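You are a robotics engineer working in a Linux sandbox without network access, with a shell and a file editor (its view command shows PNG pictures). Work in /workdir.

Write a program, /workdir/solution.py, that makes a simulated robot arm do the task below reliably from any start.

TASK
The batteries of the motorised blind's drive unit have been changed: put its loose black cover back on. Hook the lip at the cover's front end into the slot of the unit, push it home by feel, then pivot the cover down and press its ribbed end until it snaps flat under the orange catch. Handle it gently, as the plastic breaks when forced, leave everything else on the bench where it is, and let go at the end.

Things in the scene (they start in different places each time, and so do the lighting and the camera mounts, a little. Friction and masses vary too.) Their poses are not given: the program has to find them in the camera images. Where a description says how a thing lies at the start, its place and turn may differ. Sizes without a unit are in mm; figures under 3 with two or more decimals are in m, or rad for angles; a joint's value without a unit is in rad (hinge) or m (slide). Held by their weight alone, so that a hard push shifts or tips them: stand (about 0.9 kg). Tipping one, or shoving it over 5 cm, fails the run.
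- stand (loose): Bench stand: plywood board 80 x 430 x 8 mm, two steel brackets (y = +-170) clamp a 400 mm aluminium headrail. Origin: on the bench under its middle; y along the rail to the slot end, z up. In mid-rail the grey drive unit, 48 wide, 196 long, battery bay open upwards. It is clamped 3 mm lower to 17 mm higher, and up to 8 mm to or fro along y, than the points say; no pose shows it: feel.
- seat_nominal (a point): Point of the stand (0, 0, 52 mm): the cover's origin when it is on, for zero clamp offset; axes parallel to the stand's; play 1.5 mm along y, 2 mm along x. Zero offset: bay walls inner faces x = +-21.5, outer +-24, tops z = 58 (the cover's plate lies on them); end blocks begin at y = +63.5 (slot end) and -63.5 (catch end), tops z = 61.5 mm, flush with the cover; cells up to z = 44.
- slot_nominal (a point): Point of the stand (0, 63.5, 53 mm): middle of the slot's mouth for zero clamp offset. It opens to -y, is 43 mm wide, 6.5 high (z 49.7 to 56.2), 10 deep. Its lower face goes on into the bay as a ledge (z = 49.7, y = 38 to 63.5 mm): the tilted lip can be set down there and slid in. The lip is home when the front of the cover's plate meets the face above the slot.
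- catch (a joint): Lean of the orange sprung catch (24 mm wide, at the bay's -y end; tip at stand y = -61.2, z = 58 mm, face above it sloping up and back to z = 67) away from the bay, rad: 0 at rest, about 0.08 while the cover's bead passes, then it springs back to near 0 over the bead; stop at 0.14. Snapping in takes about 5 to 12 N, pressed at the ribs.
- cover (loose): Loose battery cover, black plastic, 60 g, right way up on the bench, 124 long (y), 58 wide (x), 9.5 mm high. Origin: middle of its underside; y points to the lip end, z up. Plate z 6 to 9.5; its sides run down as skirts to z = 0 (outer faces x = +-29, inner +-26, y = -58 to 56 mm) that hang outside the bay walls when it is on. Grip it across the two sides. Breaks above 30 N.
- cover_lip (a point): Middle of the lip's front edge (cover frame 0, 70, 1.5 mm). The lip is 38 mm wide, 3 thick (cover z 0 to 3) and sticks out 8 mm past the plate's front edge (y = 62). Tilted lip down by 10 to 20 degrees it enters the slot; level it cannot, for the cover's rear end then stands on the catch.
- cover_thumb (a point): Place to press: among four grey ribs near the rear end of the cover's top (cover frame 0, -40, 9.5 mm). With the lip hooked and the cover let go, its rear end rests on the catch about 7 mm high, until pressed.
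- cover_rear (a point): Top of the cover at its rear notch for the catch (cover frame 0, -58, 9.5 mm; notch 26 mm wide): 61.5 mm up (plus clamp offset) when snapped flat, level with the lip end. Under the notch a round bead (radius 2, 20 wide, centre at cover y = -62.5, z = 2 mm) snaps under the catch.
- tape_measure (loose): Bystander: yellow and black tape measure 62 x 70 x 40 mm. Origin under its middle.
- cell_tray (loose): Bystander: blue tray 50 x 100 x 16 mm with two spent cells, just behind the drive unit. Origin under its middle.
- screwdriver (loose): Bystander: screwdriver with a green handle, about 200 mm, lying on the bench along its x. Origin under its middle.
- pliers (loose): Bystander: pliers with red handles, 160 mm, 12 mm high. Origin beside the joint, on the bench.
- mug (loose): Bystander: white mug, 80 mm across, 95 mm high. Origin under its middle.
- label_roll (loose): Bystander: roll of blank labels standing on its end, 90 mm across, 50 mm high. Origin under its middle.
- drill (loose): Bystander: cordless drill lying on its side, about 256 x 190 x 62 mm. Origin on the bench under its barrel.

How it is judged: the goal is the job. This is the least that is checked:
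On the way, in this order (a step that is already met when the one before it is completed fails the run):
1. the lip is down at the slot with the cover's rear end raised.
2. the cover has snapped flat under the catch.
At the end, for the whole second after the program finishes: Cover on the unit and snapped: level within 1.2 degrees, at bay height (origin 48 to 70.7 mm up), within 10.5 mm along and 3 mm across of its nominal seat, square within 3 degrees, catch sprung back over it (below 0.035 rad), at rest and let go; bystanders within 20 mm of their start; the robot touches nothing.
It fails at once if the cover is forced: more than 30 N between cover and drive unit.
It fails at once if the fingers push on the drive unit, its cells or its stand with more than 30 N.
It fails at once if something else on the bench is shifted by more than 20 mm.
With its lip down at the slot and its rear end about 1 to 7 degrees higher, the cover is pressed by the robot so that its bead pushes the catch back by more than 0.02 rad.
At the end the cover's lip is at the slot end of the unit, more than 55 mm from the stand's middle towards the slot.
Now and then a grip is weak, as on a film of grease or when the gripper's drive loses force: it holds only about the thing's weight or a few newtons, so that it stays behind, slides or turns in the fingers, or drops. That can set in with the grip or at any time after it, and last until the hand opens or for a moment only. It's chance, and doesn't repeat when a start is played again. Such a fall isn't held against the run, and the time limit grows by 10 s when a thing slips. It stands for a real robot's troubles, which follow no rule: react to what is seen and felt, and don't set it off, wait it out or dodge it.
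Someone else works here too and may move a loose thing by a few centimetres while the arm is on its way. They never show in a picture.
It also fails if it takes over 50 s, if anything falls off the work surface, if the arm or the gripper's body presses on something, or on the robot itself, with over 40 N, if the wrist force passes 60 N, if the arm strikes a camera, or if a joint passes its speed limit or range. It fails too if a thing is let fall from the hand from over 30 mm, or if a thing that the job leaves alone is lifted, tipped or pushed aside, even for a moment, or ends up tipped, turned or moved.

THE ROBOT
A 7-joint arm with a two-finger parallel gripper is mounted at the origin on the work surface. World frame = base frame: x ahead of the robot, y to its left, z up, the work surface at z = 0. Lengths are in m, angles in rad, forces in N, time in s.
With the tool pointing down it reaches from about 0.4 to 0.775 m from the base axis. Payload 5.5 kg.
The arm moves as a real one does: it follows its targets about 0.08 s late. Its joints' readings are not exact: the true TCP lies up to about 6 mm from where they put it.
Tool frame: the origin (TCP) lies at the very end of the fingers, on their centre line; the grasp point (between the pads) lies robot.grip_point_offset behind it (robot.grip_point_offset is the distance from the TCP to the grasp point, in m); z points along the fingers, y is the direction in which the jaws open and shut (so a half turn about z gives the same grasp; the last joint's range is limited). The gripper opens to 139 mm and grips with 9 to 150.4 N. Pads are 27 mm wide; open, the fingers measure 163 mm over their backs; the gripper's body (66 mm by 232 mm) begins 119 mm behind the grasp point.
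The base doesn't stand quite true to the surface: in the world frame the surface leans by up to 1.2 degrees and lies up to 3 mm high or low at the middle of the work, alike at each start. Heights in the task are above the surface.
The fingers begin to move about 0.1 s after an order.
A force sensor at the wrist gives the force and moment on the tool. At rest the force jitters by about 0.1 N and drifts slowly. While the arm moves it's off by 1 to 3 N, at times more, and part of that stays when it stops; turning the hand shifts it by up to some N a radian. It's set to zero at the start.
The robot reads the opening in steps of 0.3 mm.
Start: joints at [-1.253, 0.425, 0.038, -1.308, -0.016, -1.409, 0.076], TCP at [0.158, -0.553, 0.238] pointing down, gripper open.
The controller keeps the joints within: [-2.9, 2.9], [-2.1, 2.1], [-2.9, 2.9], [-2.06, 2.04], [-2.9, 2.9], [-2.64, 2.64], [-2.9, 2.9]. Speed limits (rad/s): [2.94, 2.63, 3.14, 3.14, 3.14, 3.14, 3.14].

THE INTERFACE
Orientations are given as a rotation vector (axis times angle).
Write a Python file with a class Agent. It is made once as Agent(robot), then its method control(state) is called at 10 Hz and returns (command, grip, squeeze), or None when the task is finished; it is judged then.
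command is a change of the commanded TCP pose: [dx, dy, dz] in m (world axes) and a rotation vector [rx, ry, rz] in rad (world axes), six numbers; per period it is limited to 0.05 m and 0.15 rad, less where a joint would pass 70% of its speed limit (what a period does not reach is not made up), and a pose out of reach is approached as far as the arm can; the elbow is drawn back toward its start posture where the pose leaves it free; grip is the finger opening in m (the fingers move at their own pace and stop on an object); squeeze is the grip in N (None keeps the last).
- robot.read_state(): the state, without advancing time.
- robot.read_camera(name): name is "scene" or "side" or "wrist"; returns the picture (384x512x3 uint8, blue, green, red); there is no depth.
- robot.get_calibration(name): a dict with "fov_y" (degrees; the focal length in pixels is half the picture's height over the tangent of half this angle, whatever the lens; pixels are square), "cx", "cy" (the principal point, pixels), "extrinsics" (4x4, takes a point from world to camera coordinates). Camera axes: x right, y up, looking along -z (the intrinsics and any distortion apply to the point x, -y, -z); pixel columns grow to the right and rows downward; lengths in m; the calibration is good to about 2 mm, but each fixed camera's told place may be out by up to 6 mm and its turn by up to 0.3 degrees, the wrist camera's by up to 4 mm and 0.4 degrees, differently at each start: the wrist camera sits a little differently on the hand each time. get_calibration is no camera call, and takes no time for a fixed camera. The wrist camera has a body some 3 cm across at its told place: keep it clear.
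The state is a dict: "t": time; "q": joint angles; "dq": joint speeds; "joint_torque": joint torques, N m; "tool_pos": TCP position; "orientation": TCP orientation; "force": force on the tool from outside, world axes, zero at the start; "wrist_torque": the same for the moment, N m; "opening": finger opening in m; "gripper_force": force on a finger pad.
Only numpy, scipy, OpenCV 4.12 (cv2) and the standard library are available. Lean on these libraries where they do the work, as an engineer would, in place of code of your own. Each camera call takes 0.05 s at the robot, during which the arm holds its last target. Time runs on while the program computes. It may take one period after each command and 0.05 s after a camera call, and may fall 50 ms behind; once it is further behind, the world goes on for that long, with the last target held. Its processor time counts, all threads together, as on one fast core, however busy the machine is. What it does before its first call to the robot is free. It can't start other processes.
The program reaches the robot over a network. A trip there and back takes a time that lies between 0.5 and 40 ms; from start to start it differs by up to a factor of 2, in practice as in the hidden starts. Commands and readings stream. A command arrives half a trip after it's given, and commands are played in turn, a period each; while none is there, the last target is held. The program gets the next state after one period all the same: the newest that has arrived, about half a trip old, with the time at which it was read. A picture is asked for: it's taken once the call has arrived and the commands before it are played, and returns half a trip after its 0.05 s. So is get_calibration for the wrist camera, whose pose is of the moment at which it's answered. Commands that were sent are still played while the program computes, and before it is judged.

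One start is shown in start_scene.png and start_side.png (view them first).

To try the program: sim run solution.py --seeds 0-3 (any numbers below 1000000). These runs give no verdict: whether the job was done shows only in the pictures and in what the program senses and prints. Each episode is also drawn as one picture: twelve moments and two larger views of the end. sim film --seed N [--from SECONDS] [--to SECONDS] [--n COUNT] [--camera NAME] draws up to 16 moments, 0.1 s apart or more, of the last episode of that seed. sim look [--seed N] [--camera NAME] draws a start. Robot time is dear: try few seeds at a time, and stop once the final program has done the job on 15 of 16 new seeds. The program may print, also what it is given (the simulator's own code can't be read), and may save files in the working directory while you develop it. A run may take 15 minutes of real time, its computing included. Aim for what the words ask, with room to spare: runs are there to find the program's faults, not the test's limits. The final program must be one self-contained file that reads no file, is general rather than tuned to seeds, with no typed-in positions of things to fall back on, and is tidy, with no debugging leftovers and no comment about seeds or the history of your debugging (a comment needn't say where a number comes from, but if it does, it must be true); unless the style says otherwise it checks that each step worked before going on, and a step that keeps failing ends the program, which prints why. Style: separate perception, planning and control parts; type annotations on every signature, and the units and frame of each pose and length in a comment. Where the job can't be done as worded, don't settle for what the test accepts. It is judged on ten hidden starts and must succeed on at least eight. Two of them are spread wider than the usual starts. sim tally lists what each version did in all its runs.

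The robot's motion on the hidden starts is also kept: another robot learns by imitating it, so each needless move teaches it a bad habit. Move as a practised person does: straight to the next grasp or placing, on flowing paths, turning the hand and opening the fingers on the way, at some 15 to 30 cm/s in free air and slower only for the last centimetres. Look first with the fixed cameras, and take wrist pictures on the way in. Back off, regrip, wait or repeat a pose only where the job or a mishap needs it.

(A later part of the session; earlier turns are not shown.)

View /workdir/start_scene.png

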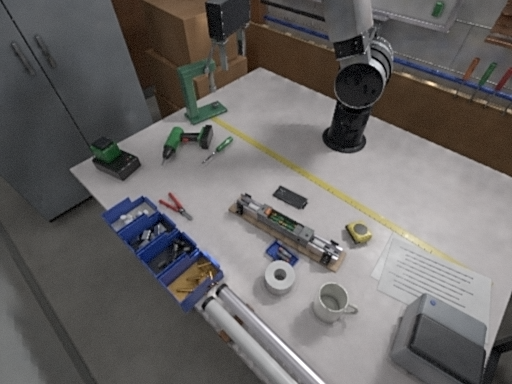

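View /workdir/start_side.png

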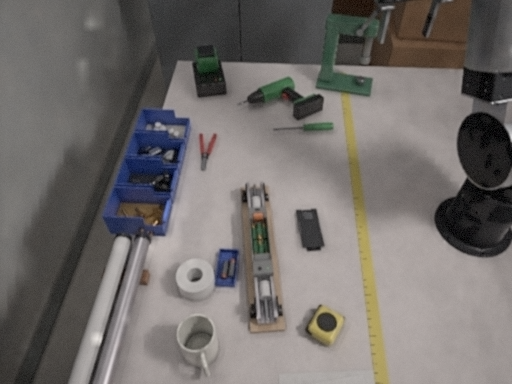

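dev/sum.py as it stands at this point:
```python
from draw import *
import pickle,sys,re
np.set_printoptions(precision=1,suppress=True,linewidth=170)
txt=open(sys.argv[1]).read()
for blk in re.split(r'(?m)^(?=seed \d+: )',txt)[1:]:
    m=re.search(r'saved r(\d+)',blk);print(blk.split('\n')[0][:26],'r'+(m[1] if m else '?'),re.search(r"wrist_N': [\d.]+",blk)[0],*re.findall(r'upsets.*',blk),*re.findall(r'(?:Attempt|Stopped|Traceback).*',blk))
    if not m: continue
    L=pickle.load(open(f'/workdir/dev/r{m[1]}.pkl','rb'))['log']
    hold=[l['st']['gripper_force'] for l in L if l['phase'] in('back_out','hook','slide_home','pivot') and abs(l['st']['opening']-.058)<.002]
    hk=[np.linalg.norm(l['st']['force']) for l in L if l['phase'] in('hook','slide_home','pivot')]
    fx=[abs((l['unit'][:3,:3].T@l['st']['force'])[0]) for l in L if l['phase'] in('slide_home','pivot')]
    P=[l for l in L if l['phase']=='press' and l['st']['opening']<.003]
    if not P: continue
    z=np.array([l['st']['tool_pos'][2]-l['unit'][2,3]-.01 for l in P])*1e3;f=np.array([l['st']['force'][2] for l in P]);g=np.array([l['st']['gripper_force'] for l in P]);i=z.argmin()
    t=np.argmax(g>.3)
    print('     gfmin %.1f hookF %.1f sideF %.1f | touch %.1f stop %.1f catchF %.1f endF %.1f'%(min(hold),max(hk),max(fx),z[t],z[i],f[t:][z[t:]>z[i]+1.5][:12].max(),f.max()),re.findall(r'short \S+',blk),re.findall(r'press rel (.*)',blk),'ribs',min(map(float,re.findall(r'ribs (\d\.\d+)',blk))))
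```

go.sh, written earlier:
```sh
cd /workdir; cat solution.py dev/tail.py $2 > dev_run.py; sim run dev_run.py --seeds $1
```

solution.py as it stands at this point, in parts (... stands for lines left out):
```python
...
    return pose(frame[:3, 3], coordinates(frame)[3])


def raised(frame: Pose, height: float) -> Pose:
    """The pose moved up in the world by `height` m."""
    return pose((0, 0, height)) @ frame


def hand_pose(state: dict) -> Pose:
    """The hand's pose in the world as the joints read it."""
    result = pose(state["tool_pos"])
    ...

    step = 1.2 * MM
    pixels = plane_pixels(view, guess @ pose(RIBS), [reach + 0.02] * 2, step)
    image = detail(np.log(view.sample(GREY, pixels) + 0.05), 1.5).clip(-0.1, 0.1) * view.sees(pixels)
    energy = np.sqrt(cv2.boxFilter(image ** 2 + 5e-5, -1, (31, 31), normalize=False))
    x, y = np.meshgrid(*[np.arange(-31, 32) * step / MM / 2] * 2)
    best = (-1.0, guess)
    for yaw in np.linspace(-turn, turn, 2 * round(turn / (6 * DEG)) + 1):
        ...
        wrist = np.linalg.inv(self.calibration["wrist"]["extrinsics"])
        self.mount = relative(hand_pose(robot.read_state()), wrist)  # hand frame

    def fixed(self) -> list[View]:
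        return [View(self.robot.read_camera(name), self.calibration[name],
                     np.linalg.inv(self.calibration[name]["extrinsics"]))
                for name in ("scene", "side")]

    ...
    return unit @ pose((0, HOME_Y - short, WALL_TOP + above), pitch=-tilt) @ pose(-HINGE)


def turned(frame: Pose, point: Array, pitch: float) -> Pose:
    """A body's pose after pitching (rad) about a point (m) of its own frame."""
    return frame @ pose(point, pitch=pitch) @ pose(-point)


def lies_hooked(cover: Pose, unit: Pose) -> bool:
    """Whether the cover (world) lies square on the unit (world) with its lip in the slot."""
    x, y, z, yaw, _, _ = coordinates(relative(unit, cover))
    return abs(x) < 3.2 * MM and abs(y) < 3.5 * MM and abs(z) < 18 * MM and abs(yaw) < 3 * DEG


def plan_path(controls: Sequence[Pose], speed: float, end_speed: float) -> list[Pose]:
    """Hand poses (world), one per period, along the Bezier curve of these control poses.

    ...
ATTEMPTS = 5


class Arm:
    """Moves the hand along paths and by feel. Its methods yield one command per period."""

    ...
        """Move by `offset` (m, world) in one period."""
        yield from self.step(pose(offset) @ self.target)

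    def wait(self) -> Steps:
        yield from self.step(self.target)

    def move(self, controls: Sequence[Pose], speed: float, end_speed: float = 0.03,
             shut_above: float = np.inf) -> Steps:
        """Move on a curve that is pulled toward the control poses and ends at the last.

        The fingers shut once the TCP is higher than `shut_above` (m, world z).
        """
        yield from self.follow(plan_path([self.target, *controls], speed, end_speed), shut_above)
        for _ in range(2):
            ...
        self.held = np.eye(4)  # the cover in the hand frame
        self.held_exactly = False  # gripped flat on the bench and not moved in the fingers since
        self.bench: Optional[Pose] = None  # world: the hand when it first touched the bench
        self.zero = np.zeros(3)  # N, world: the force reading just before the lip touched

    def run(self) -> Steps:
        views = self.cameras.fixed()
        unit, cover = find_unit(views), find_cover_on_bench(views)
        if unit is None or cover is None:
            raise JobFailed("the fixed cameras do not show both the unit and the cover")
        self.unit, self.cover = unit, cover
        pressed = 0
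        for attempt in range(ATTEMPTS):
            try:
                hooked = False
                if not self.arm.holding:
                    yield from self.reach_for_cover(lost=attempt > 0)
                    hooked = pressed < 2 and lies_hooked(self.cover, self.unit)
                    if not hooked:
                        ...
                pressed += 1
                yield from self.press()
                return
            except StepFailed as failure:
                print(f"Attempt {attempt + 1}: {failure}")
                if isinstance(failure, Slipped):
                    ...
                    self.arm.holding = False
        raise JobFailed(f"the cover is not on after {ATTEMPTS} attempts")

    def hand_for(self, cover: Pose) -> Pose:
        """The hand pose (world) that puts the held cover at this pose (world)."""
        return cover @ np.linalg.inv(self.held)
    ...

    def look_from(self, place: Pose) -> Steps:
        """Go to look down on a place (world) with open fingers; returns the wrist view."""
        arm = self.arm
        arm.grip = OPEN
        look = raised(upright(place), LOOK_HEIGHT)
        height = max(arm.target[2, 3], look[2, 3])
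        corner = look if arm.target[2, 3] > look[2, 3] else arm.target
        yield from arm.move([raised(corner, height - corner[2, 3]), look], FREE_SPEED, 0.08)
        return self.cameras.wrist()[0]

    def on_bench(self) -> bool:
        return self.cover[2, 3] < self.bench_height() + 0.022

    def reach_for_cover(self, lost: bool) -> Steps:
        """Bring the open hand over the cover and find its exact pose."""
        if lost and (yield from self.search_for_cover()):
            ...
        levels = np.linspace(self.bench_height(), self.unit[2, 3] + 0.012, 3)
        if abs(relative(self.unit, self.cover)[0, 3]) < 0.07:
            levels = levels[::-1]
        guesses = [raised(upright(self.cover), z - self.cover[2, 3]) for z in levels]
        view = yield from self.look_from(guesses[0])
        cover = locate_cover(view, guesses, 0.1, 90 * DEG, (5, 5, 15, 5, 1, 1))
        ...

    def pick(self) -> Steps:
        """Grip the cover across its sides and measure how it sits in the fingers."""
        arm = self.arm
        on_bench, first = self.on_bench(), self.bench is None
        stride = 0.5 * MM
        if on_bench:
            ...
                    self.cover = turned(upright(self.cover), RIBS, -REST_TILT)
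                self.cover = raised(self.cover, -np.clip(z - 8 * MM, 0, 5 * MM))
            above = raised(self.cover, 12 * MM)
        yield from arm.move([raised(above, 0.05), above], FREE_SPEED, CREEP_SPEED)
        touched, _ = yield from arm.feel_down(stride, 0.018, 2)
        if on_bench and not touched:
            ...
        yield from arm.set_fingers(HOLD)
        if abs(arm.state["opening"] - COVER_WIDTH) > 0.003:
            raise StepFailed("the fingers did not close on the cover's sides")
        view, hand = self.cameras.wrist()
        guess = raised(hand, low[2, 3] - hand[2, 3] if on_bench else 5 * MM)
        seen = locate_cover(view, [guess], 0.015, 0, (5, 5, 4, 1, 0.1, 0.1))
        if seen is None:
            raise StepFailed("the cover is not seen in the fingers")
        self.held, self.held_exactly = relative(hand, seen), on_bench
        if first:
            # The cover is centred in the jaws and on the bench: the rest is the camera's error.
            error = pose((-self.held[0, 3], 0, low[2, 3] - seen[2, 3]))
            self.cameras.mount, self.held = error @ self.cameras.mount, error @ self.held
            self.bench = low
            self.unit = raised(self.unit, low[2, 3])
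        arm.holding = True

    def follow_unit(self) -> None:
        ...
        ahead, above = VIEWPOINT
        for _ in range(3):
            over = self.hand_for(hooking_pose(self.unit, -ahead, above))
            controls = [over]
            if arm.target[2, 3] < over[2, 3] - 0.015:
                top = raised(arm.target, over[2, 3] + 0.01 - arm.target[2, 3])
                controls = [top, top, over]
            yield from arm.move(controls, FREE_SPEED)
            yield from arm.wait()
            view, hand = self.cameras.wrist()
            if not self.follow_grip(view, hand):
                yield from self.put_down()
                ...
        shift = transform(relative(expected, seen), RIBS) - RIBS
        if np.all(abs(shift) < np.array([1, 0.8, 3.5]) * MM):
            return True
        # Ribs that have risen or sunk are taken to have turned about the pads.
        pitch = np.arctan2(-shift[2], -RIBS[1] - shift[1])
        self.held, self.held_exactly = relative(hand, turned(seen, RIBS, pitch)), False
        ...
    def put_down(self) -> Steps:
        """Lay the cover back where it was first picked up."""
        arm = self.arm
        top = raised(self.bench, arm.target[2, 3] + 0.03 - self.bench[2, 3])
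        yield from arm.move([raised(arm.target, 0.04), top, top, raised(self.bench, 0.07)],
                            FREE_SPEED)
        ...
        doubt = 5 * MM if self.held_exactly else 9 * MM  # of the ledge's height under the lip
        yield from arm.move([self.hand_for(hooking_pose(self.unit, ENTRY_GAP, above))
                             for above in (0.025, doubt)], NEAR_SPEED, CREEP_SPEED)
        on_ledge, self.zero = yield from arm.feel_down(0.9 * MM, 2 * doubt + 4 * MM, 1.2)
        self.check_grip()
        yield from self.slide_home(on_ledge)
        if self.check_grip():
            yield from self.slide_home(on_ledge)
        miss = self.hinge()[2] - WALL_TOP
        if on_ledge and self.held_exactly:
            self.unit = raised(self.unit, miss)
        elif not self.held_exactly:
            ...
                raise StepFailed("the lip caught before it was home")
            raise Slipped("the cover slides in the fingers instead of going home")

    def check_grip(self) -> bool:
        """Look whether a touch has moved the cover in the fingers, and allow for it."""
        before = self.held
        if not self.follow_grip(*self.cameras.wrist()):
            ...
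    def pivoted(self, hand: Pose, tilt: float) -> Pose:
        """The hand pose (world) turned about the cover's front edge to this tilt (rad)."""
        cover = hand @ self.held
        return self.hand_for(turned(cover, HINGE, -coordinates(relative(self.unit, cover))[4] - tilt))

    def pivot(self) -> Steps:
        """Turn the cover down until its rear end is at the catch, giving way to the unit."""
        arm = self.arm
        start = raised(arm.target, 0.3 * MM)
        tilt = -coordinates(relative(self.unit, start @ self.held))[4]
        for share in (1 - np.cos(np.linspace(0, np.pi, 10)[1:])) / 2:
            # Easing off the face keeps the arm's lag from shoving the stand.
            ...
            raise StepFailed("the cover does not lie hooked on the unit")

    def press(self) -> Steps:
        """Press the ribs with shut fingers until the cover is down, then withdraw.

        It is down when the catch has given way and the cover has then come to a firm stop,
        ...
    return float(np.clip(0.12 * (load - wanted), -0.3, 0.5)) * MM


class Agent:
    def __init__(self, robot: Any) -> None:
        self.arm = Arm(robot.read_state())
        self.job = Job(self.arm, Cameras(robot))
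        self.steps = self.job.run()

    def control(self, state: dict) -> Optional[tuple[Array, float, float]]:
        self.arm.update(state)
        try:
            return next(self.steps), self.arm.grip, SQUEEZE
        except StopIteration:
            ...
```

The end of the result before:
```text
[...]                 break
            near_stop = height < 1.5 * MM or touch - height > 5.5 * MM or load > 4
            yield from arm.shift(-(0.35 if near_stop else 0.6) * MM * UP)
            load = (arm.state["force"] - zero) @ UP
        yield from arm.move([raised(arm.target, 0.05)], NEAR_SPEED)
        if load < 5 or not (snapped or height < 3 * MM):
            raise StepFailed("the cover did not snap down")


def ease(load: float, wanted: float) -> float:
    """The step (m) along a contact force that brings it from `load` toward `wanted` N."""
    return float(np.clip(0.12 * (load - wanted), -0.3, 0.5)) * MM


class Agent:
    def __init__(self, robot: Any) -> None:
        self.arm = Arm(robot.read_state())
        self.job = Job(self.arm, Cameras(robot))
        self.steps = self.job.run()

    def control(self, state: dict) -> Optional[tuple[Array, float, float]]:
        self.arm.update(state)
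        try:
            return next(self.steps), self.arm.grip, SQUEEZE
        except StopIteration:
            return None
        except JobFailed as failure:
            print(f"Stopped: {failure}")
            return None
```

```bash
cd /workdir; python3 - <<'E'
exec(open('dev/ed.py').read())
# geometry helper belongs with the others
i=s.index("def turned(");j=s.index("def lies_hooked");blk=s[i:j];s=s[:i]+s[j:];rep("def hand_pose(",blk+"def hand_pose(")
rep('''def raised(frame''','''def at_height(frame: Pose, z: float) -> Pose:
    """The pose (world) moved up or down to world `z` (m)."""
    return raised(frame, z - frame[2, 3])


def raised(frame''')
rep("def plan_path",'''def plan_look(hand: Pose, place: Pose) -> list[Pose]:
    """Control poses (world) from the hand to above a place: rising first, sinking last."""
    look = raised(upright(place), LOOK_HEIGHT)
    higher, lower = (hand, look) if hand[2, 3] > look[2, 3] else (look, hand)
    return [at_height(lower, higher[2, 3]), look]


def plan_carry(hand: Pose, goal: Pose) -> list[Pose]:
    """Control poses (world) from the hand to the goal, lifting clear of the stand first."""
    if hand[2, 3] > goal[2, 3] - 0.015:
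        return [goal]
    top = at_height(hand, goal[2, 3] + 0.01)
    return [top, top, goal]


def plan_grasp_on_stand(cover: Pose, unit: Pose) -> tuple[Pose, float]:
    """For a cover (world) that has fallen onto the stand, how to feel the way down to it.

    Returns the hand pose (world) to start from and the stride (m a period).
    """
    x, y, z = relative(unit, cover)[:3, 3]
    if abs(x) > 8 * MM:  # a finger may come down on the unit
        return raised(cover, 12 * MM), 0.5 * MM
    if y < 3 * MM:  # the rear end lies on the catch
        cover = turned(upright(cover), RIBS, -REST_TILT)
    return raised(cover, 12 * MM - np.clip(z - 8 * MM, 0, 5 * MM)), 1.5 * MM


def plan_press(hand: Pose, ribs: Pose) -> list[Pose]:
    """Control poses (world) from the hand, over the cover, to just above its ribs."""
    over = raised(ribs, 0.02)
    rise = [at_height(hand, over[2, 3] + 2 * MM)] if hand[2, 3] < over[2, 3] else []
    return [*rise, over, raised(ribs, 1.5 * MM)]


def plan_path''')
cut("        arm = self.arm\n        arm.grip = OPEN","        return self.cameras.wrist()[0]",'''        self.arm.grip = OPEN
        yield from self.arm.move(plan_look(self.arm.target, place), FREE_SPEED, 0.08)
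''')
cut("    def on_bench","    def reach_for_cover","")
rep("[raised(upright(self.cover), z - self.cover[2, 3]) for z in levels]","[at_height(upright(self.cover), z) for z in levels]")
cut("        on_bench, first = self.on_bench()","        yield from arm.move([raised(above",'''        first = self.bench is None
        on_bench = first or self.cover[2, 3] < self.bench_height() + 0.022
        if on_bench:
            level = self.cover[2, 3] if first else self.bench_height()
            above, stride = at_height(upright(self.cover), level + 5.5 * MM), 0.5 * MM
        else:
            above, stride = plan_grasp_on_stand(self.cover, self.unit)
''')
cut("        view, hand = self.cameras.wrist()\n        guess","        seen = locate_cover(view, [guess]",'''        self.measure_grip(low, on_bench)
        arm.holding = True

    def measure_grip(self, low: Pose, on_bench: bool) -> None:
        """Find the cover in the hand frame. `low`: the hand (world) at the end of its descent."""
        view, hand = self.cameras.wrist()
        guess = at_height(hand, low[2, 3] if on_bench else low[2, 3] + 5 * MM)
''')
rep("        if first:\n            # The cover","        if self.bench is None:\n            # The cover")
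rep("raised(self.unit, low[2, 3])\n        arm.holding = True\n","raised(self.unit, low[2, 3])\n")
cut("            controls = [over]\n","            yield from arm.wait()\n            view","            yield from arm.move(plan_carry(arm.target, over), FREE_SPEED)\n")
rep("raised(self.bench, arm.target[2, 3] + 0.03 - self.bench[2, 3])","at_height(self.bench, arm.target[2, 3] + 0.03)")
rep("2 * doubt + 4 * MM","2 * doubt + 6 * MM")
rep('''        return self.hand_for(turned(cover, HINGE, -coordinates(relative(self.unit, cover))[4] - tilt))
''','''        return self.hand_for(turned(cover, HINGE, tilt_of(cover, self.unit) - tilt))
''')
rep("tilt = -coordinates(relative(self.unit, start @ self.held))[4]","tilt = tilt_of(start @ self.held, self.unit)")
rep("def lies_hooked",'''def tilt_of(cover: Pose, unit: Pose) -> float:
    """How far (rad) the cover (world) is tilted lip down on the unit (world)."""
    return -coordinates(relative(unit, cover))[4]


def lies_hooked''')
cut('''        """Press the ribs with shut''',"def ease(",'''        """Press the ribs with shut fingers until the cover stands firm on its seat; withdraw.

        Once the catch has given way a light stop is proof enough. Until then the fingers
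        press as hard as the catch may need.
        """
        arm = self.arm
        ribs = upright(self.cover @ pose(RIBS))
        seat = transform(self.unit, RIBS)[2]  # m, world z of the ribs when the cover is on
        yield from arm.move(plan_press(arm.target, ribs), 0.8 * NEAR_SPEED, CREEP_SPEED,
                            shut_above=ribs[2, 3] - 2 * MM)
        yield from arm.shift(-0.6 * MM * UP)
        zero = arm.steady_force()
        peak, load, gave_way, firm, down = 0.0, 0.0, False, False, False
        while not firm and arm.hand[2, 3] > ribs[2, 3] - 0.018:
            near_stop = arm.hand[2, 3] < seat + 2 * MM or load > 4
            yield from arm.shift(-(0.35 if near_stop else 0.6) * MM * UP)
            load = (arm.state["force"] - zero) @ UP
            peak = max(peak, load)
            gave_way = gave_way or (peak > 1.3 and load < peak / 2)
            down = arm.hand[2, 3] < seat + 3.3 * MM
            firm = load > (5 if gave_way and down else 12)
        yield from arm.move([raised(arm.target, 0.05)], NEAR_SPEED)
        if not (firm and down):
            raise StepFailed("the cover did not snap down")


''')
i=s.index("def ease(");j=s.index("class Agent");blk=s[i:j];s=s[:i]+s[j:];rep("class Arm:",blk+"class Arm:")
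cut("        pressed = 0\n","            except StepFailed",'''        for attempt in range(ATTEMPTS):
            try:
                yield from self.fit_cover(lost=attempt > 0)
                return
''')
rep("    def hand_for(",'''    def fit_cover(self, lost: bool) -> Steps:
        """Do what is still to be done. `lost`: the cover has to be searched for first."""
        if not self.arm.holding:
            yield from self.reach_for_cover(lost)
            if self.presses > 1 or not lies_hooked(self.cover, self.unit):
                yield from self.pick()
        if self.arm.holding:
            yield from self.carry()
            yield from self.hook()
            yield from self.pivot()
            yield from self.let_go()
        self.presses += 1
        yield from self.press()

    def hand_for(''')
rep("just before the lip touched\n","just before the lip touched\n        self.presses = 0\n")
rep("    def run(self) -> Steps:\n",'    def run(self) -> Steps:\n        """Find the things with the fixed cameras, then fit the cover, again after a mishap."""\n')
rep('''    def wait(self) -> Steps:
''','''    def wait(self) -> Steps:
        """Hold the commanded pose for one period."""
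''')
rep('''        The fingers shut once the TCP is higher than `shut_above` (m, world z).
''','''        Poses are in the world, speeds in m/s. The fingers shut once the TCP is higher than
        `shut_above` (m, world z). What a joint's limit has cut short is made up at the end.
''')
rep('''class Agent:
''','''class Agent:
    """The robot's interface: plays the job one period at a time."""

''')
rep('''-> Optional[tuple[Array, float, float]]:
''','''-> Optional[tuple[Array, float, float]]:
        """Returns the pose change (m, rad; world), the opening (m) and the squeeze (N)."""
''')
rep('''    def fixed(self) -> list[View]:
''','''    def fixed(self) -> list[View]:
        """A picture from each fixed camera."""
''')
rep('''    image = detail(np.log(view.sample(GREY, pixels) + 0.05), 1.5).clip(-0.1, 0.1) * view.sees(pixels)
''','''    image = detail(np.log(view.sample(GREY, pixels) + 0.05), 1.5)
    image = image.clip(-0.1, 0.1) * view.sees(pixels)
''')
rep("        # Ribs that have risen","        # Ribs that have risen")
rep("    def check_grip(self) -> bool:\n        \"\"\"Look whether a touch has moved the cover in the fingers, and allow for it.\"\"\"","    def check_grip(self) -> bool:\n        \"\"\"Look whether a touch has moved the cover in the fingers; if so, allow for it.\"\"\"")
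rep("        miss = self.hinge()[2] - WALL_TOP\n","        # The front edge lies on the walls: correct the unit's height or the grip's pitch.\n        miss = self.hinge()[2] - WALL_TOP\n")
save()
E
awk 'length>100{print FILENAME": "FNR}' solution.py; python3 -m pyflakes solution.py 2>&1 | head
cat > dev/mv.py <<'E'

_fu=Job.follow_unit; _M=[0]
def _fu2(self):
    _fu(self)
    if not _M[0]: _M[0]=1; self.unit=pose((.025,-.03,0))@self.unit@pose(yaw=4*DEG)
Job.follow_unit=_fu2
E
cat > dev/pd.py <<'E'

_fg=Job.follow_grip; _M=[0]
def _fg2(self,v,h):
    if not _M[0]: _M[0]=1; return False
    return _fg(self,v,h)
Job.follow_grip=_fg2
E
sh dev/go.sh 40 dev/mv.py > dev/o2.txt; sh dev/go.sh 41 dev/pd.py >> dev/o2.txt; python3 dev/sum.py dev/o2.txt; grep locate_unit dev/o2.txt; sed -n '1,/^# Control/p' solution.py
```

```text
solution.py: 451
seed 40: ran (16.54 s, 0.1 r45 wrist_N': 13.57
     gfmin 20.0 hookF 5.5 sideF 1.7 | touch 8.3 stop 0.7 catchF 2.5 endF 4.9 ['short -0.3'] ['[-0.69  0.69  4.34  0.07 -5.27  0.05]'] ribs 0.84
seed 41: ran (25.0 s, 0.35 r46 wrist_N': 25.6 upsets: ['cover was moved 15 mm at 2.2 s'] Attempt 1: the cover turned in the fingers
     gfmin 20.0 hookF 4.9 sideF 0.8 | touch 7.2 stop 0.2 catchF 2.6 endF 4.8 ['short 1.5'] ['[-0.03 -1.36  5.82 -0.49 -5.26 -0.07]'] ribs 0.41
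      6.5 locate_unit None cpu 0.024
      7.4 locate_unit [662.2  -96.99  68.41  -3.69  -0.14  -0.17] cpu 0.024
      8.1 locate_unit [661.95 -98.2   66.41  -3.61   0.06   0.01] cpu 0.024
      16.1 locate_unit [593.77 -59.17  56.11   6.28   0.01  -0.06] cpu 0.028
"""Put the battery cover back on the blind's drive unit: pick, hook, pivot, press.

Units are m, rad, N and s unless a name or comment says mm or px.
A `Pose` is a 4x4 matrix from a body's frame to the world, unless stated otherwise.
Frames:
  cover  origin in the middle of its underside, y to the lip, z up.
  unit   the frame the cover has when it is on (so it includes the clamp offset).
  hand   origin at the TCP, x across the jaws, y away from the wrist camera, z up the
         fingers: parallel to the frame of a cover that is held.
"""
from __future__ import annotations

from collections import deque
from dataclasses import dataclass
from typing import Any, Generator, NamedTuple, Optional, Sequence

import cv2
import numpy as np
from scipy.optimize import least_squares
from scipy.spatial.transform import Rotation

cv2.setNumThreads(1)

Array = np.ndarray
Pose = np.ndarray
Steps = Generator[Array, None, Any]  # yields one command per control period

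MM = 1e-3
DEG = np.pi / 180
PERIOD = 0.1  # s


class StepFailed(Exception):
    """A step did not work; it may be tried again."""


class Slipped(StepFailed):
    """The grip on the cover is lost, or no longer of use."""


class JobFailed(Exception):
    """The job cannot go on."""


# --------------------------------------------------------------------------------------
# Geometry
# --------------------------------------------------------------------------------------

TOOL_IN_HAND = np.array([[0.0, -1, 0], [-1, 0, 0], [0, 0, -1]])  # its own inverse


def pose(xyz: Sequence[float] = (0, 0, 0), yaw: float = 0.0, pitch: float = 0.0,
         roll: float = 0.0) -> Pose:
    """Pose from a position (m) and turns (rad) about z, then the new x, then the new y."""
    result = np.eye(4)
    result[:3, :3] = Rotation.from_euler("ZXY", [yaw, pitch, roll]).as_matrix()
    result[:3, 3] = xyz
    return result


def coordinates(frame: Pose) -> Array:
    """Inverse of `pose`: x, y, z (m), yaw, pitch, roll (rad)."""
    return np.r_[frame[:3, 3], Rotation.from_matrix(frame[:3, :3]).as_euler("ZXY")]


def transform(frame: Pose, points: Array) -> Array:
    """Points (..., 3; m) of a body's frame in its parent frame."""
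    return points @ frame[:3, :3].T + frame[:3, 3]


def relative(base: Pose, other: Pose) -> Pose:
    """`other` in the frame of `base`."""
    return np.linalg.inv(base) @ other


def upright(frame: Pose) -> Pose:
    """The same place and heading (world), level."""
    return pose(frame[:3, 3], coordinates(frame)[3])


def at_height(frame: Pose, z: float) -> Pose:
    """The pose (world) moved up or down to world `z` (m)."""
    return raised(frame, z - frame[2, 3])


def raised(frame: Pose, height: float) -> Pose:
    """The pose moved up in the world by `height` m."""
    return pose((0, 0, height)) @ frame


def turned(frame: Pose, point: Array, pitch: float) -> Pose:
    """A body's pose after pitching (rad) about a point (m) of its own frame."""
    return frame @ pose(point, pitch=pitch) @ pose(-point)


def hand_pose(state: dict) -> Pose:
    """The hand's pose in the world as the joints read it."""
    result = pose(state["tool_pos"])
    result[:3, :3] = Rotation.from_rotvec(state["orientation"]).as_matrix() @ TOOL_IN_HAND
    return result


def box(x: Sequence[float], y: Sequence[float], z: Sequence[float]) -> Array:
    """The eight corners of a box with these bounds."""
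    return np.array([(a, b, c) for a in x for b in y for c in z], float)


# --------------------------------------------------------------------------------------
# Perception
# --------------------------------------------------------------------------------------

GREY, WARM, ORANGE, GREEN = range(4)  # colour planes of a view
BODY_ROW = 236  # px: from here down the wrist camera sees the gripper's body
WORK_AREA = (0.24, 0.88, -0.46, 0.46)  # m, world: x from, x to, y from, y to
COVER_BOX = box((-29, 29), (-65, 70), (0, 9.5)) * MM  # cover frame
RIBS_MM = (-48.0, -42.0, -36.0, -30.0)  # y, cover frame
RIBS = np.array([0, np.mean(RIBS_MM), 10]) * MM  # middle of their tops, cover frame
CATCH = np.array([0, -69.5, 13]) * MM  # middle of its orange top, unit frame
CATCH_FACE = np.array([0, -62, 10]) * MM  # what cameras at the slot end see of it
SEAT_HEIGHT = 59 * MM  # unit origin above the bench, in the middle of the clamp's range


class View:
    """One picture, white-balanced on the bench, with the camera that took it."""

    def __init__(self, image: Array, calibration: dict, camera: Pose) -> None:
        """`camera`: pose in the world, x right, y up, looking along -z."""
        self.camera = camera
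        self.to_camera = np.diag([1.0, -1, -1, 1]) @ np.linalg.inv(camera)
        self.focal = image.shape[0] / 2 / np.tan(calibration["fov_y"] * DEG / 2)  # px
        self.centre = np.array([calibration["cx"], calibration["cy"]])  # px
        self.clear = np.ones(image.shape[:2], np.uint8)  # 0 where something is in the way
        pixels = image[::6, ::6].reshape(-1, 3)
        level = pixels.sum(axis=1)
        low, high = np.percentile(level, [70, 92])
        bench = np.median(pixels[(level >= low) & (level <= high)], axis=0)
        smooth = cv2.GaussianBlur(image.astype(np.float32), (0, 0), 0.6)
        blue, green, red = (c / float(b) for c, b in zip(cv2.split(smooth), bench))
        total = blue + green + red + 0.15
        self.planes = (total / 3, red - blue,
                       np.minimum(red - green, 2 * (green - blue)) / total,
                       (green - np.maximum(red, blue)) / total)

    def project(self, points: Array) -> Array:
        """Pixels (..., 2) of world points (..., 3; m)."""
        local = transform(self.to_camera, points)
        return self.centre + self.focal * local[..., :2] / local[..., 2:]

    def hide(self, corners: Array, margin: int) -> None:
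        """Ignore what is behind a convex body (world points, m) and `margin` px round it."""
        hull = cv2.convexHull(self.project(corners).round().astype(np.int32))
        cv2.fillConvexPoly(self.clear, hull, 0)
        cv2.polylines(self.clear, [hull], True, 0, 2 * margin + 1)

    def sample(self, plane: int, pixels: Array) -> Array:
        """Values of a colour plane at pixels (rows, columns, 2)."""
        return cv2.remap(self.planes[plane], pixels.astype(np.float32), None,
                         cv2.INTER_LINEAR, borderMode=cv2.BORDER_REPLICATE)

    def sees(self, pixels: Array) -> Array:
        """Whether pixels (rows, columns, 2) are in the picture and not hidden."""
        return cv2.remap(self.clear, pixels.astype(np.float32), None, cv2.INTER_NEAREST) > 0

    def orange_spots(self, size: float, height: float) -> list[Array]:
        """Orange spots of about `size` px in radius in the work area.

        They are returned as world points (m), taken to lie at this world `height` (m).
        """
        spots = cv2.GaussianBlur(np.maximum(self.planes[ORANGE], 0) * self.clear, (0, 0), size / 2)
        peaks = np.argwhere((spots > 0.03) & (spots == cv2.dilate(spots, np.ones((7, 7)))))
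        rays = np.c_[(peaks[:, ::-1] - self.centre) / self.focal, np.ones(len(peaks))]
        rays = rays @ self.to_camera[:3, :3]
        eye = self.camera[:3, 3]
        x0, x1, y0, y1 = WORK_AREA
        return [p for p in eye + rays * (height - eye[2]) / rays[:, 2:]
                if x0 < p[0] < x1 and y0 < p[1] < y1]


class Edge(NamedTuple):
    """A straight, level edge of a body; lengths in mm, in the body's frame."""
    facing: str  # "+y", "-y", or "x" for a pair on both sides of the body
    place: float  # along the axis it faces
    span: tuple[float, float]  # along the other axis
    z: float
    plane: int  # the colour plane it shows in
    sign: int  # +1 where that plane gets brighter outward, -1 where darker
    wall: float = 0.0  # depth of the wall under it, whose foot is the outline from outside
    floating: bool = False  # its height is not known, so it only gives a heading


@dataclass
class EdgeModel:
    """Points along a body's visible edges, in the body's frame (m)."""
    point: Array
    along: Array  # unit vector along the edge
    outward: Array  # unit vector across it
    plane: Array  # this and the rest as in Edge
    sign: Array
    wall: Array
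    floating: Array

    @staticmethod
    def build(edges: Sequence[Edge]) -> EdgeModel:
        rows = []
        for facing, place, span, z, plane, sign, wall, floating in edges:
            count = max(1, round((span[1] - span[0]) / 3))
            for s in np.linspace(*span, 2 * count + 1)[1::2]:
                if facing == "x":
                    frames = [((k * place, s, z), (0, 1, 0), (k, 0, 0)) for k in (-1, 1)]
                else:
                    frames = [((s, place, z), (1, 0, 0), (0, 1 if facing == "+y" else -1, 0))]
                rows += [(np.array(p) * MM, a, o, plane, sign, wall * MM, floating)
                         for p, a, o in frames]
        return EdgeModel(*(np.array(column) for column in zip(*rows)))


# Edges as they appear in the pictures, where blur makes bright things a little larger.
RIB_EDGES = EdgeModel.build([edge for y in RIBS_MM for edge in (
    Edge("-y", y - 1.3, (-11, 11), 10, GREY, -1),
    Edge("+y", y + 1.3, (-11, 11), 10, GREY, -1),
    *[Edge("x", 13.05, (y + dy, y + dy), 10, GREY, -1) for dy in (-0.4, 0, 0.4)])])
OUTLINE_EDGES = EdgeModel.build([
    *[Edge("x", 28.6, span, 9.5, GREY, 1, 9.5) for span in ((-60, -22), (22, 56))],
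    *[Edge("-y", -61.6, span, 9.5, GREY, 1, 3.5) for span in ((-28, -15), (15, 28))],
    *[Edge("+y", 61.6, span, 9.5, GREY, 1, 3.5) for span in ((-28, -21), (21, 28))]])
UNIT_EDGES = EdgeModel.build([
    Edge("x", 23.85, (-97, -65), 9.5, WARM, 1),  # end block
    *[Edge("-y", -98, span, 9.5, GREY, 1) for span in ((-21, -15), (15, 21))],
    Edge("x", 6, (-92, -86), 9.5, GREY, 1),  # dark patch on it
    Edge("-y", -92, (-5, 5), 9.5, GREY, 1),
    Edge("+y", -86.3, (-5, 5), 9.5, GREY, 1),
    Edge("x", 12.6, (-74, -65), 14, WARM, -1),  # catch
    Edge("-y", -75.5, (-10, 10), 14, WARM, -1),
    Edge("x", 14.9, (-180, -104), -7, GREY, 1),  # rail: inside its flanges,
    Edge("x", 23.05, (-138, -104), -7, WARM, 1),  # against the board
    Edge("x", 23.05, (-185, -162), -7, GREY, -1),  # and against the bracket
    *[Edge("x", 40, span, -52, WARM, -1, 8, True) for span in ((-210, -192), (-135, 60))],  # board
])


@dataclass
class Fit:
    pose: Pose  # of the body, in the world
    support: float  # share of the edge points in view that agree with it


def find_edges(view: View, model: EdgeModel, points: Array, body: Pose,
               reach: int) -> tuple[Array, Array, Array, Array]:
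    """Look up to `reach` px to either side of the model's edge points (body frame, m).

    Returns for each the edge found (px), its normal in the picture, whether it is in
    view and whether it was found.
    """
    pixel, ahead, outside = (view.project(transform(body, points + offset * MM))
                             for offset in (0, model.along, model.outward))
    tangent = (ahead - pixel) / np.linalg.norm(ahead - pixel, axis=1, keepdims=True)
    normal = tangent[:, ::-1] * (1, -1)
    normal *= np.sign(np.sum(normal * (outside - pixel), axis=1, keepdims=True))
    offsets = np.arange(-reach - 1.5, reach + 1.6, 0.5)
    line = pixel[:, None] + offsets[:, None] * normal[:, None]
    profile = sum(np.where(model.plane[:, None] == GREY, view.sample(GREY, line + side),
                           view.sample(WARM, line + side))
                  for side in (0, 0.8 * tangent[:, None], -0.8 * tangent[:, None])) / 3
    slope = (profile[:, 4:] - profile[:, :-4]) * model.sign[:, None]
    before, middle, after = slope[:, :-2], slope[:, 1:-1], slope[:, 2:]
    offsets = offsets[3:-3]
    peaks = np.where((middle >= before) & (middle > after), middle, 0)
    best = np.argmax(peaks * np.exp(-(offsets / reach) ** 2), axis=1)
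    a, b, c, strength = (v[np.arange(len(best)), best] for v in (before, middle, after, peaks))
    shift = offsets[best] + 0.25 * (a - c) / np.minimum(a - 2 * b + c, -1e-6)
    visible = view.sees(pixel[:, None])[:, 0]
    return pixel + shift[:, None] * normal, normal, visible, visible & (strength > 0.025)


def fit_edges(view: View, model: EdgeModel, guess: Pose, spread: Sequence[float],
              reaches: Sequence[int]) -> Fit:
    """Refine a body's pose (world) until its edges lie on the picture's.

    `spread`: how far the guess may be out, as x, y, z (mm), yaw, pitch, roll (degrees) in
    the body's frame. `reaches`: search distance (px) of each round.
    """
    scale = np.r_[np.array(spread[:3]) * MM, np.array(spread[3:]) * DEG, 2 * MM, 15 * MM]
    eye = relative(guess, view.camera)[:3, 3]
    from_outside = np.sum((eye - model.point) * model.outward, axis=1) > 0
    outline = model.point - np.outer(model.wall * from_outside, (0, 0, 1))

    def placed(x: Array) -> tuple[Pose, Array]:
        change = x * scale
        return (guess @ pose(change[:3], *change[3:6]),
                outline + np.outer(model.floating, (change[6], 0, change[7])))

    def misses(x: Array) -> Array:
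        body, points = placed(x)
        return np.sum((view.project(transform(body, points)) - edge) * normal, axis=1)

    def residuals(x: Array) -> Array:
        error = misses(x)[found] / 0.5
        return np.r_[np.sign(error) * np.sqrt(np.log1p(error ** 2)), x]

    x = np.zeros(len(scale))
    for reach in reaches:
        body, points = placed(x)
        edge, normal, visible, found = find_edges(view, model, points, body, reach)
        if found.sum() < 20:
            return Fit(guess, 0.0)
        x = least_squares(residuals, x, ftol=2e-3, max_nfev=12).x
    return Fit(placed(x)[0], float(np.sum(found & (abs(misses(x)) < 1)) / visible.sum()))


def cover_picture(x: Array, y: Array) -> Array:
    """Brightness (bench = 1) of the cover seen from above at cover-frame x, y (mm)."""
    body = ((abs(x) < 29) & (abs(y) < 62)) | ((abs(x) < 19) & (y > 0) & (y < 70))
    ribs = (abs(x) < 13) & (np.min([abs(y - rib) for rib in RIBS_MM], axis=0) < 1.1)
    return np.where(ribs, 0.65, np.where(body, 0.35, 1.0)).astype(np.float32)


def plane_pixels(view: View, frame: Pose, half: Sequence[float], step: float) -> Array:
    """Pixels of a grid (`step` m) on a frame's xy plane, reaching `half` m along x and y."""
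    x, y = np.meshgrid(*(np.arange(-round(h / step), round(h / step) + 1) * step for h in half))
    return view.project(transform(frame, np.dstack([x, y, 0 * x])))


def find_cover_on_bench(views: Sequence[View]) -> Optional[Pose]:
    """Rough pose (world) of the cover lying on the bench, from the fixed cameras.

    It is the colourless shape of the right outline that is darker than the bench round
    it. Glare can wipe it out in one camera, so each camera is searched on its own.
    """
    step = 3 * MM
    x0, x1, y0, y1 = WORK_AREA
    area = pose(((x0 + x1) / 2, (y0 + y1) / 2, 0.007))
    x, y = np.meshgrid(*[np.arange(-81.0, 82, step / MM)] * 2)

    def match(yaw: float, darkness: Array, scale: int) -> tuple[float, tuple[int, int], float]:
        u, v = x * np.cos(yaw) + y * np.sin(yaw), y * np.cos(yaw) - x * np.sin(yaw)
        inside = cover_picture(u, v) < 1
        around = ~inside & (abs(u) < 41) & (abs(v) < 78)
        kernel = shrink((inside / inside.sum() - around / around.sum()), scale) * scale ** 2
        _, score, _, at = cv2.minMaxLoc(cv2.filter2D(darkness, -1, kernel))
        return score, at, yaw

    def shrink(image: Array, scale: int) -> Array:
        return cv2.blur(image.astype(np.float32), (scale, scale))[::scale, ::scale]

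    best_score, best = 0.55, None
    for view in views:
        pixels = plane_pixels(view, area, ((x1 - x0) / 2, (y1 - y0) / 2), step)
        grey = view.sample(GREY, pixels)
        bench = cv2.morphologyEx(grey, cv2.MORPH_CLOSE, np.ones((31, 31))) + 0.01
        colour = abs(view.sample(WARM, pixels)) / (grey + 0.05)
        darkness = (np.clip((0.85 - grey / bench) / 0.25, 0, 1)
                    * np.clip((0.25 - colour) / 0.1, 0, 1))
        coarse = shrink(darkness, 3)
        at = 3 * np.array(max(match(yaw, coarse, 3) for yaw in np.arange(0, np.pi, 15 * DEG))[1])
        patch = cv2.getRectSubPix(darkness, (71, 71), at.tolist())
        score, fine, yaw = max(match(yaw, patch, 1) for yaw in np.arange(-np.pi, np.pi, 4 * DEG))
        if score > best_score:
            offset = (at + fine - 35 - np.array(grey.shape[::-1]) // 2) * step
            best_score, best = score, pose(np.r_[area[:2, 3] + offset, 0], yaw)
    return best


def match_ribs(view: View, guess: Pose, reach: float, turn: float) -> tuple[float, Pose]:
    """Best match of the cover's ribs within `reach` m and `turn` rad of a guess (world).

    Returns the correlation and the cover's pose (world). Only fine detail is compared, so
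    that shadows do not count.
    """
    def detail(image: Array, size: float) -> Array:
        return image - cv2.GaussianBlur(image, (0, 0), size)

    step = 1.2 * MM
    pixels = plane_pixels(view, guess @ pose(RIBS), [reach + 0.02] * 2, step)
    image = detail(np.log(view.sample(GREY, pixels) + 0.05), 1.5)
    image = image.clip(-0.1, 0.1) * view.sees(pixels)
    energy = np.sqrt(cv2.boxFilter(image ** 2 + 5e-5, -1, (31, 31), normalize=False))
    x, y = np.meshgrid(*[np.arange(-31, 32) * step / MM / 2] * 2)
    best = (-1.0, guess)
    for yaw in np.linspace(-turn, turn, 2 * round(turn / (6 * DEG)) + 1):
        u, v = x * np.cos(yaw) + y * np.sin(yaw), y * np.cos(yaw) - x * np.sin(yaw)
        drawn = cover_picture(u, np.maximum(v + RIBS[1] / MM, -60))
        template = detail(cv2.GaussianBlur(drawn, (0, 0), 1.8), 3.0)[1::2, 1::2]
        scores = cv2.filter2D(image, -1, template / np.linalg.norm(template)) / energy
        _, score, _, at = cv2.minMaxLoc(scores[15:-15, 15:-15])
        if score > best[0]:
            offset = (np.add(at, 15) - len(image) // 2) * step
            best = (score, guess @ pose(RIBS + np.r_[offset, 0], yaw) @ pose(-RIBS))
    return best


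def locate_cover(view: View, guesses: Sequence[Pose], reach: float, turn: float,
                 spread: Sequence[float]) -> Optional[Pose]:
    """Pose (world) of the cover near one of the guesses, from a wrist picture.

    It is sought within `reach` m and `turn` rad; `spread` is as for `fit_edges`. The ribs are
    used, as shadows do not widen them; the outline only when glare hides them.
    """
    score, rough = max((match_ribs(view, guess, reach, turn) for guess in guesses),
                       key=lambda match: match[0])
    if score > 0.55:
        fit = fit_edges(view, RIB_EDGES, rough, spread, (3, 2))
        if fit.support > 0.6:
            return fit.pose
    fit = fit_edges(view, OUTLINE_EDGES, guesses[0], spread, (9, 4, 2))
    glare = view.sample(GREY, plane_pixels(view, fit.pose @ pose(RIBS), (0.01, 0.01), MM)).mean()
    return fit.pose if fit.support > 0.8 and glare > 0.7 else None


def lip_forward(view: View, cover: Pose) -> Pose:
    """The cover's pose (world) or its half turn about the ribs, whichever the outline fits."""
    reverse = cover @ pose(RIBS, np.pi) @ pose(-RIBS)
    same, other = (fit_edges(view, OUTLINE_EDGES, guess, (1, 1, 3, 1, 1, 1), (3, 2)).support
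                   for guess in (cover, reverse))
    return reverse if other > same + 0.15 and same < 0.6 else cover


def find_unit(views: Sequence[View]) -> Optional[Pose]:
    """Rough pose (world) of the unit from two fixed cameras.

    The catch is the orange spot next to green cells; cells and board give the heading.
    """
    yaws = np.arange(-np.pi, np.pi, 1 * DEG)
    turns = Rotation.from_euler("z", yaws[:, None]).as_matrix()

    def mean_at(plane: int, limit: float, catch: Array, xs: Sequence[float],
                ys: Sequence[float], z: float) -> Array:
        """For each heading, the plane's mean on a grid of unit x, y (mm) at world z (m)."""
        grid = np.array([(x, y, 0) for x in xs for y in ys]) * MM - CATCH_FACE * (1, 1, 0)
        points = np.einsum("aij,pj->api", turns, grid) + (catch[0], catch[1], z)
        return np.mean([np.clip(view.sample(plane, view.project(points)), 0, limit).mean(axis=1)
                        for view in views], axis=0) / limit

    best_score, best = 0.3, None
    first, second = (view.orange_spots(3, SEAT_HEIGHT + CATCH_FACE[2]) for view in views)
    for catch in [(a + b) / 2 for a in first for b in second if np.linalg.norm(a - b) < 0.035]:
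        length = range(-200, 201, 20)
        cells = mean_at(GREEN, 0.06, catch, (-12, 0, 12), range(-45, 31, 8), catch[2] - 0.019)
        board = (mean_at(WARM, 0.2, catch, (-34, 34), length, 0.008)
                 - mean_at(WARM, 0.2, catch, (-50, 50), length, 0.008))
        index = int(np.argmax(cells + board))
        if cells[index] > 0.2 and cells[index] + board[index] > best_score:
            best_score = cells[index] + board[index]
            best = pose(catch, yaws[index]) @ pose(-CATCH_FACE)
    return best


def locate_unit(view: View, guess: Pose) -> Optional[Pose]:
    """Pose (world) of the unit from a wrist picture that shows its catch end."""
    catch = transform(guess, CATCH)
    shifts = [spot - catch for spot in view.orange_spots(10, catch[2])]
    fits = [fit_edges(view, UNIT_EDGES, pose(shift) @ upright(guess), (5, 5, 8, 3, 0.3, 0.3), (5, 3, 2))
            for shift in sorted(shifts, key=np.linalg.norm)[:3] if np.linalg.norm(shift) < 0.08]
    best = max(fits, key=lambda fit: fit.support, default=None)
    return best.pose if best and best.support > 0.6 else None


class Cameras:
    """Takes pictures and knows where the cameras were when it did."""

    def __init__(self, robot: Any) -> None:
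        """To be made while the arm is at rest."""
        self.robot = robot
        self.calibration = {name: robot.get_calibration(name)
                            for name in ("scene", "side", "wrist")}
        wrist = np.linalg.inv(self.calibration["wrist"]["extrinsics"])
        self.mount = relative(hand_pose(robot.read_state()), wrist)  # hand frame

    def fixed(self) -> list[View]:
        """A picture from each fixed camera."""
        return [View(self.robot.read_camera(name), self.calibration[name],
                     np.linalg.inv(self.calibration[name]["extrinsics"]))
                for name in ("scene", "side")]

    def wrist(self) -> tuple[View, Pose]:
        """A wrist picture with the gripper masked out, and the hand's pose (world) for it."""
        before = self.robot.read_state()
        image = self.robot.read_camera("wrist")
        after = self.robot.read_state()
        share = np.clip(1 - 0.05 / max(after["t"] - before["t"], 0.05), 0, 1)
        first = hand_pose(before)
        motion = share * coordinates(relative(first, hand_pose(after)))
        hand = first @ pose(motion[:3], *motion[3:])
        view = View(image, self.calibration["wrist"], hand @ self.mount)
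        view.clear[BODY_ROW:] = 0
        for side in (-1, 1):
            across = side * (before["opening"] / 2 + np.array([0, 0.012]))
            view.hide(transform(hand, box(across, (-0.0135, 0.0135), (0, 0.13))), 4)
        return view, hand


# --------------------------------------------------------------------------------------
# Planning
# --------------------------------------------------------------------------------------

TILT = 15 * DEG  # lip down, for hooking
REST_TILT = 5 * DEG  # the bead is just above the catch
HINGE = np.array([0, 62, 6]) * MM  # lower front edge of the plate, cover frame
HOME_Y = 62.6 * MM  # where that edge is when the tilted cover is home, unit frame
WALL_TOP = 6 * MM  # unit frame
ENTRY_GAP = 11 * MM  # the cover is set down this far short of home
# Where the held cover lets the camera see the catch: m past home, m above the bay.
VIEWPOINT, WIDE_VIEWPOINT = (0.016, 0.032), (0.07, 0.06)
LOOK_HEIGHT = 0.125  # m, of the fingertips above the cover, for finding it


def hooking_pose(unit: Pose, short: float, above: float, tilt: float = TILT) -> Pose:
    """Pose (world) of the tilted cover, `short` m before home and `above` m over the bay."""
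    return unit @ pose((0, HOME_Y - short, WALL_TOP + above), pitch=-tilt) @ pose(-HINGE)


def tilt_of(cover: Pose, unit: Pose) -> float:
    """How far (rad) the cover (world) is tilted lip down on the unit (world)."""
    return -coordinates(relative(unit, cover))[4]


def lies_hooked(cover: Pose, unit: Pose) -> bool:
    """Whether the cover (world) lies square on the unit (world) with its lip in the slot."""
    x, y, z, yaw, _, _ = coordinates(relative(unit, cover))
    return abs(x) < 3.2 * MM and abs(y) < 3.5 * MM and abs(z) < 18 * MM and abs(yaw) < 3 * DEG


def plan_look(hand: Pose, place: Pose) -> list[Pose]:
    """Control poses (world) from the hand to above a place: rising first, sinking last."""
    look = raised(upright(place), LOOK_HEIGHT)
    higher, lower = (hand, look) if hand[2, 3] > look[2, 3] else (look, hand)
    return [at_height(lower, higher[2, 3]), look]


def plan_carry(hand: Pose, goal: Pose) -> list[Pose]:
    """Control poses (world) from the hand to the goal, lifting clear of the stand first."""
    if hand[2, 3] > goal[2, 3] - 0.015:
        return [goal]
    top = at_height(hand, goal[2, 3] + 0.01)
    return [top, top, goal]


def plan_grasp_on_stand(cover: Pose, unit: Pose) -> tuple[Pose, float]:
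    """For a cover (world) that has fallen onto the stand, how to feel the way down to it.

    Returns the hand pose (world) to start from and the stride (m a period).
    """
    x, y, z = relative(unit, cover)[:3, 3]
    if abs(x) > 8 * MM:  # a finger may come down on the unit
        return raised(cover, 12 * MM), 0.5 * MM
    if y < 3 * MM:  # the rear end lies on the catch
        cover = turned(upright(cover), RIBS, -REST_TILT)
    return raised(cover, 12 * MM - np.clip(z - 8 * MM, 0, 5 * MM)), 1.5 * MM


def plan_press(hand: Pose, ribs: Pose) -> list[Pose]:
    """Control poses (world) from the hand, over the cover, to just above its ribs."""
    over = raised(ribs, 0.02)
    rise = [at_height(hand, over[2, 3] + 2 * MM)] if hand[2, 3] < over[2, 3] else []
    return [*rise, over, raised(ribs, 1.5 * MM)]


def plan_path(controls: Sequence[Pose], speed: float, end_speed: float) -> list[Pose]:
    """Hand poses (world), one per period, along the Bezier curve of these control poses.

    The hand speeds up to `speed` (m/s) and slows down to `end_speed` (m/s). It turns the
    way round that keeps the last joint within its range.
    """
    acceleration, turn_radius = 0.8, 0.25  # m/s^2; m of path that a rad of turn counts for
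    points = np.array([coordinates(control) for control in controls])
    middle = np.arctan2(points[:, 1], points[:, 0]) + np.pi / 2
    points[:, 3] = middle + (points[:, 3] - middle + np.pi) % (2 * np.pi) - np.pi
    u = np.linspace(0, 1, 120)[:, None, None]
    curve = np.repeat(points[None], len(u), axis=0)
    while curve.shape[1] > 1:
        curve = (1 - u) * curve[:, :-1] + u * curve[:, 1:]
    curve = curve[:, 0]
    change = np.diff(curve, axis=0)
    pieces = np.maximum(np.linalg.norm(change[:, :3], axis=1),
                        turn_radius * np.linalg.norm(change[:, 3:], axis=1)) + 1e-9
    done = np.cumsum(pieces) - pieces / 2
    left = pieces.sum() - done
    limit = np.min([np.sqrt(2 * acceleration * done), end_speed + 7 * left,
                    np.sqrt(2 * acceleration * left + end_speed ** 2)], axis=0)
    times = np.r_[0, np.cumsum(pieces / np.minimum(limit, speed))]
    ticks = np.linspace(0, times[-1], int(np.ceil(times[-1] / PERIOD)) + 1)[1:]
    path = np.array([np.interp(ticks, times, column) for column in curve.T]).T
    return [pose(row[:3], *row[3:]) for row in path]


# --------------------------------------------------------------------------------------
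# Control
```

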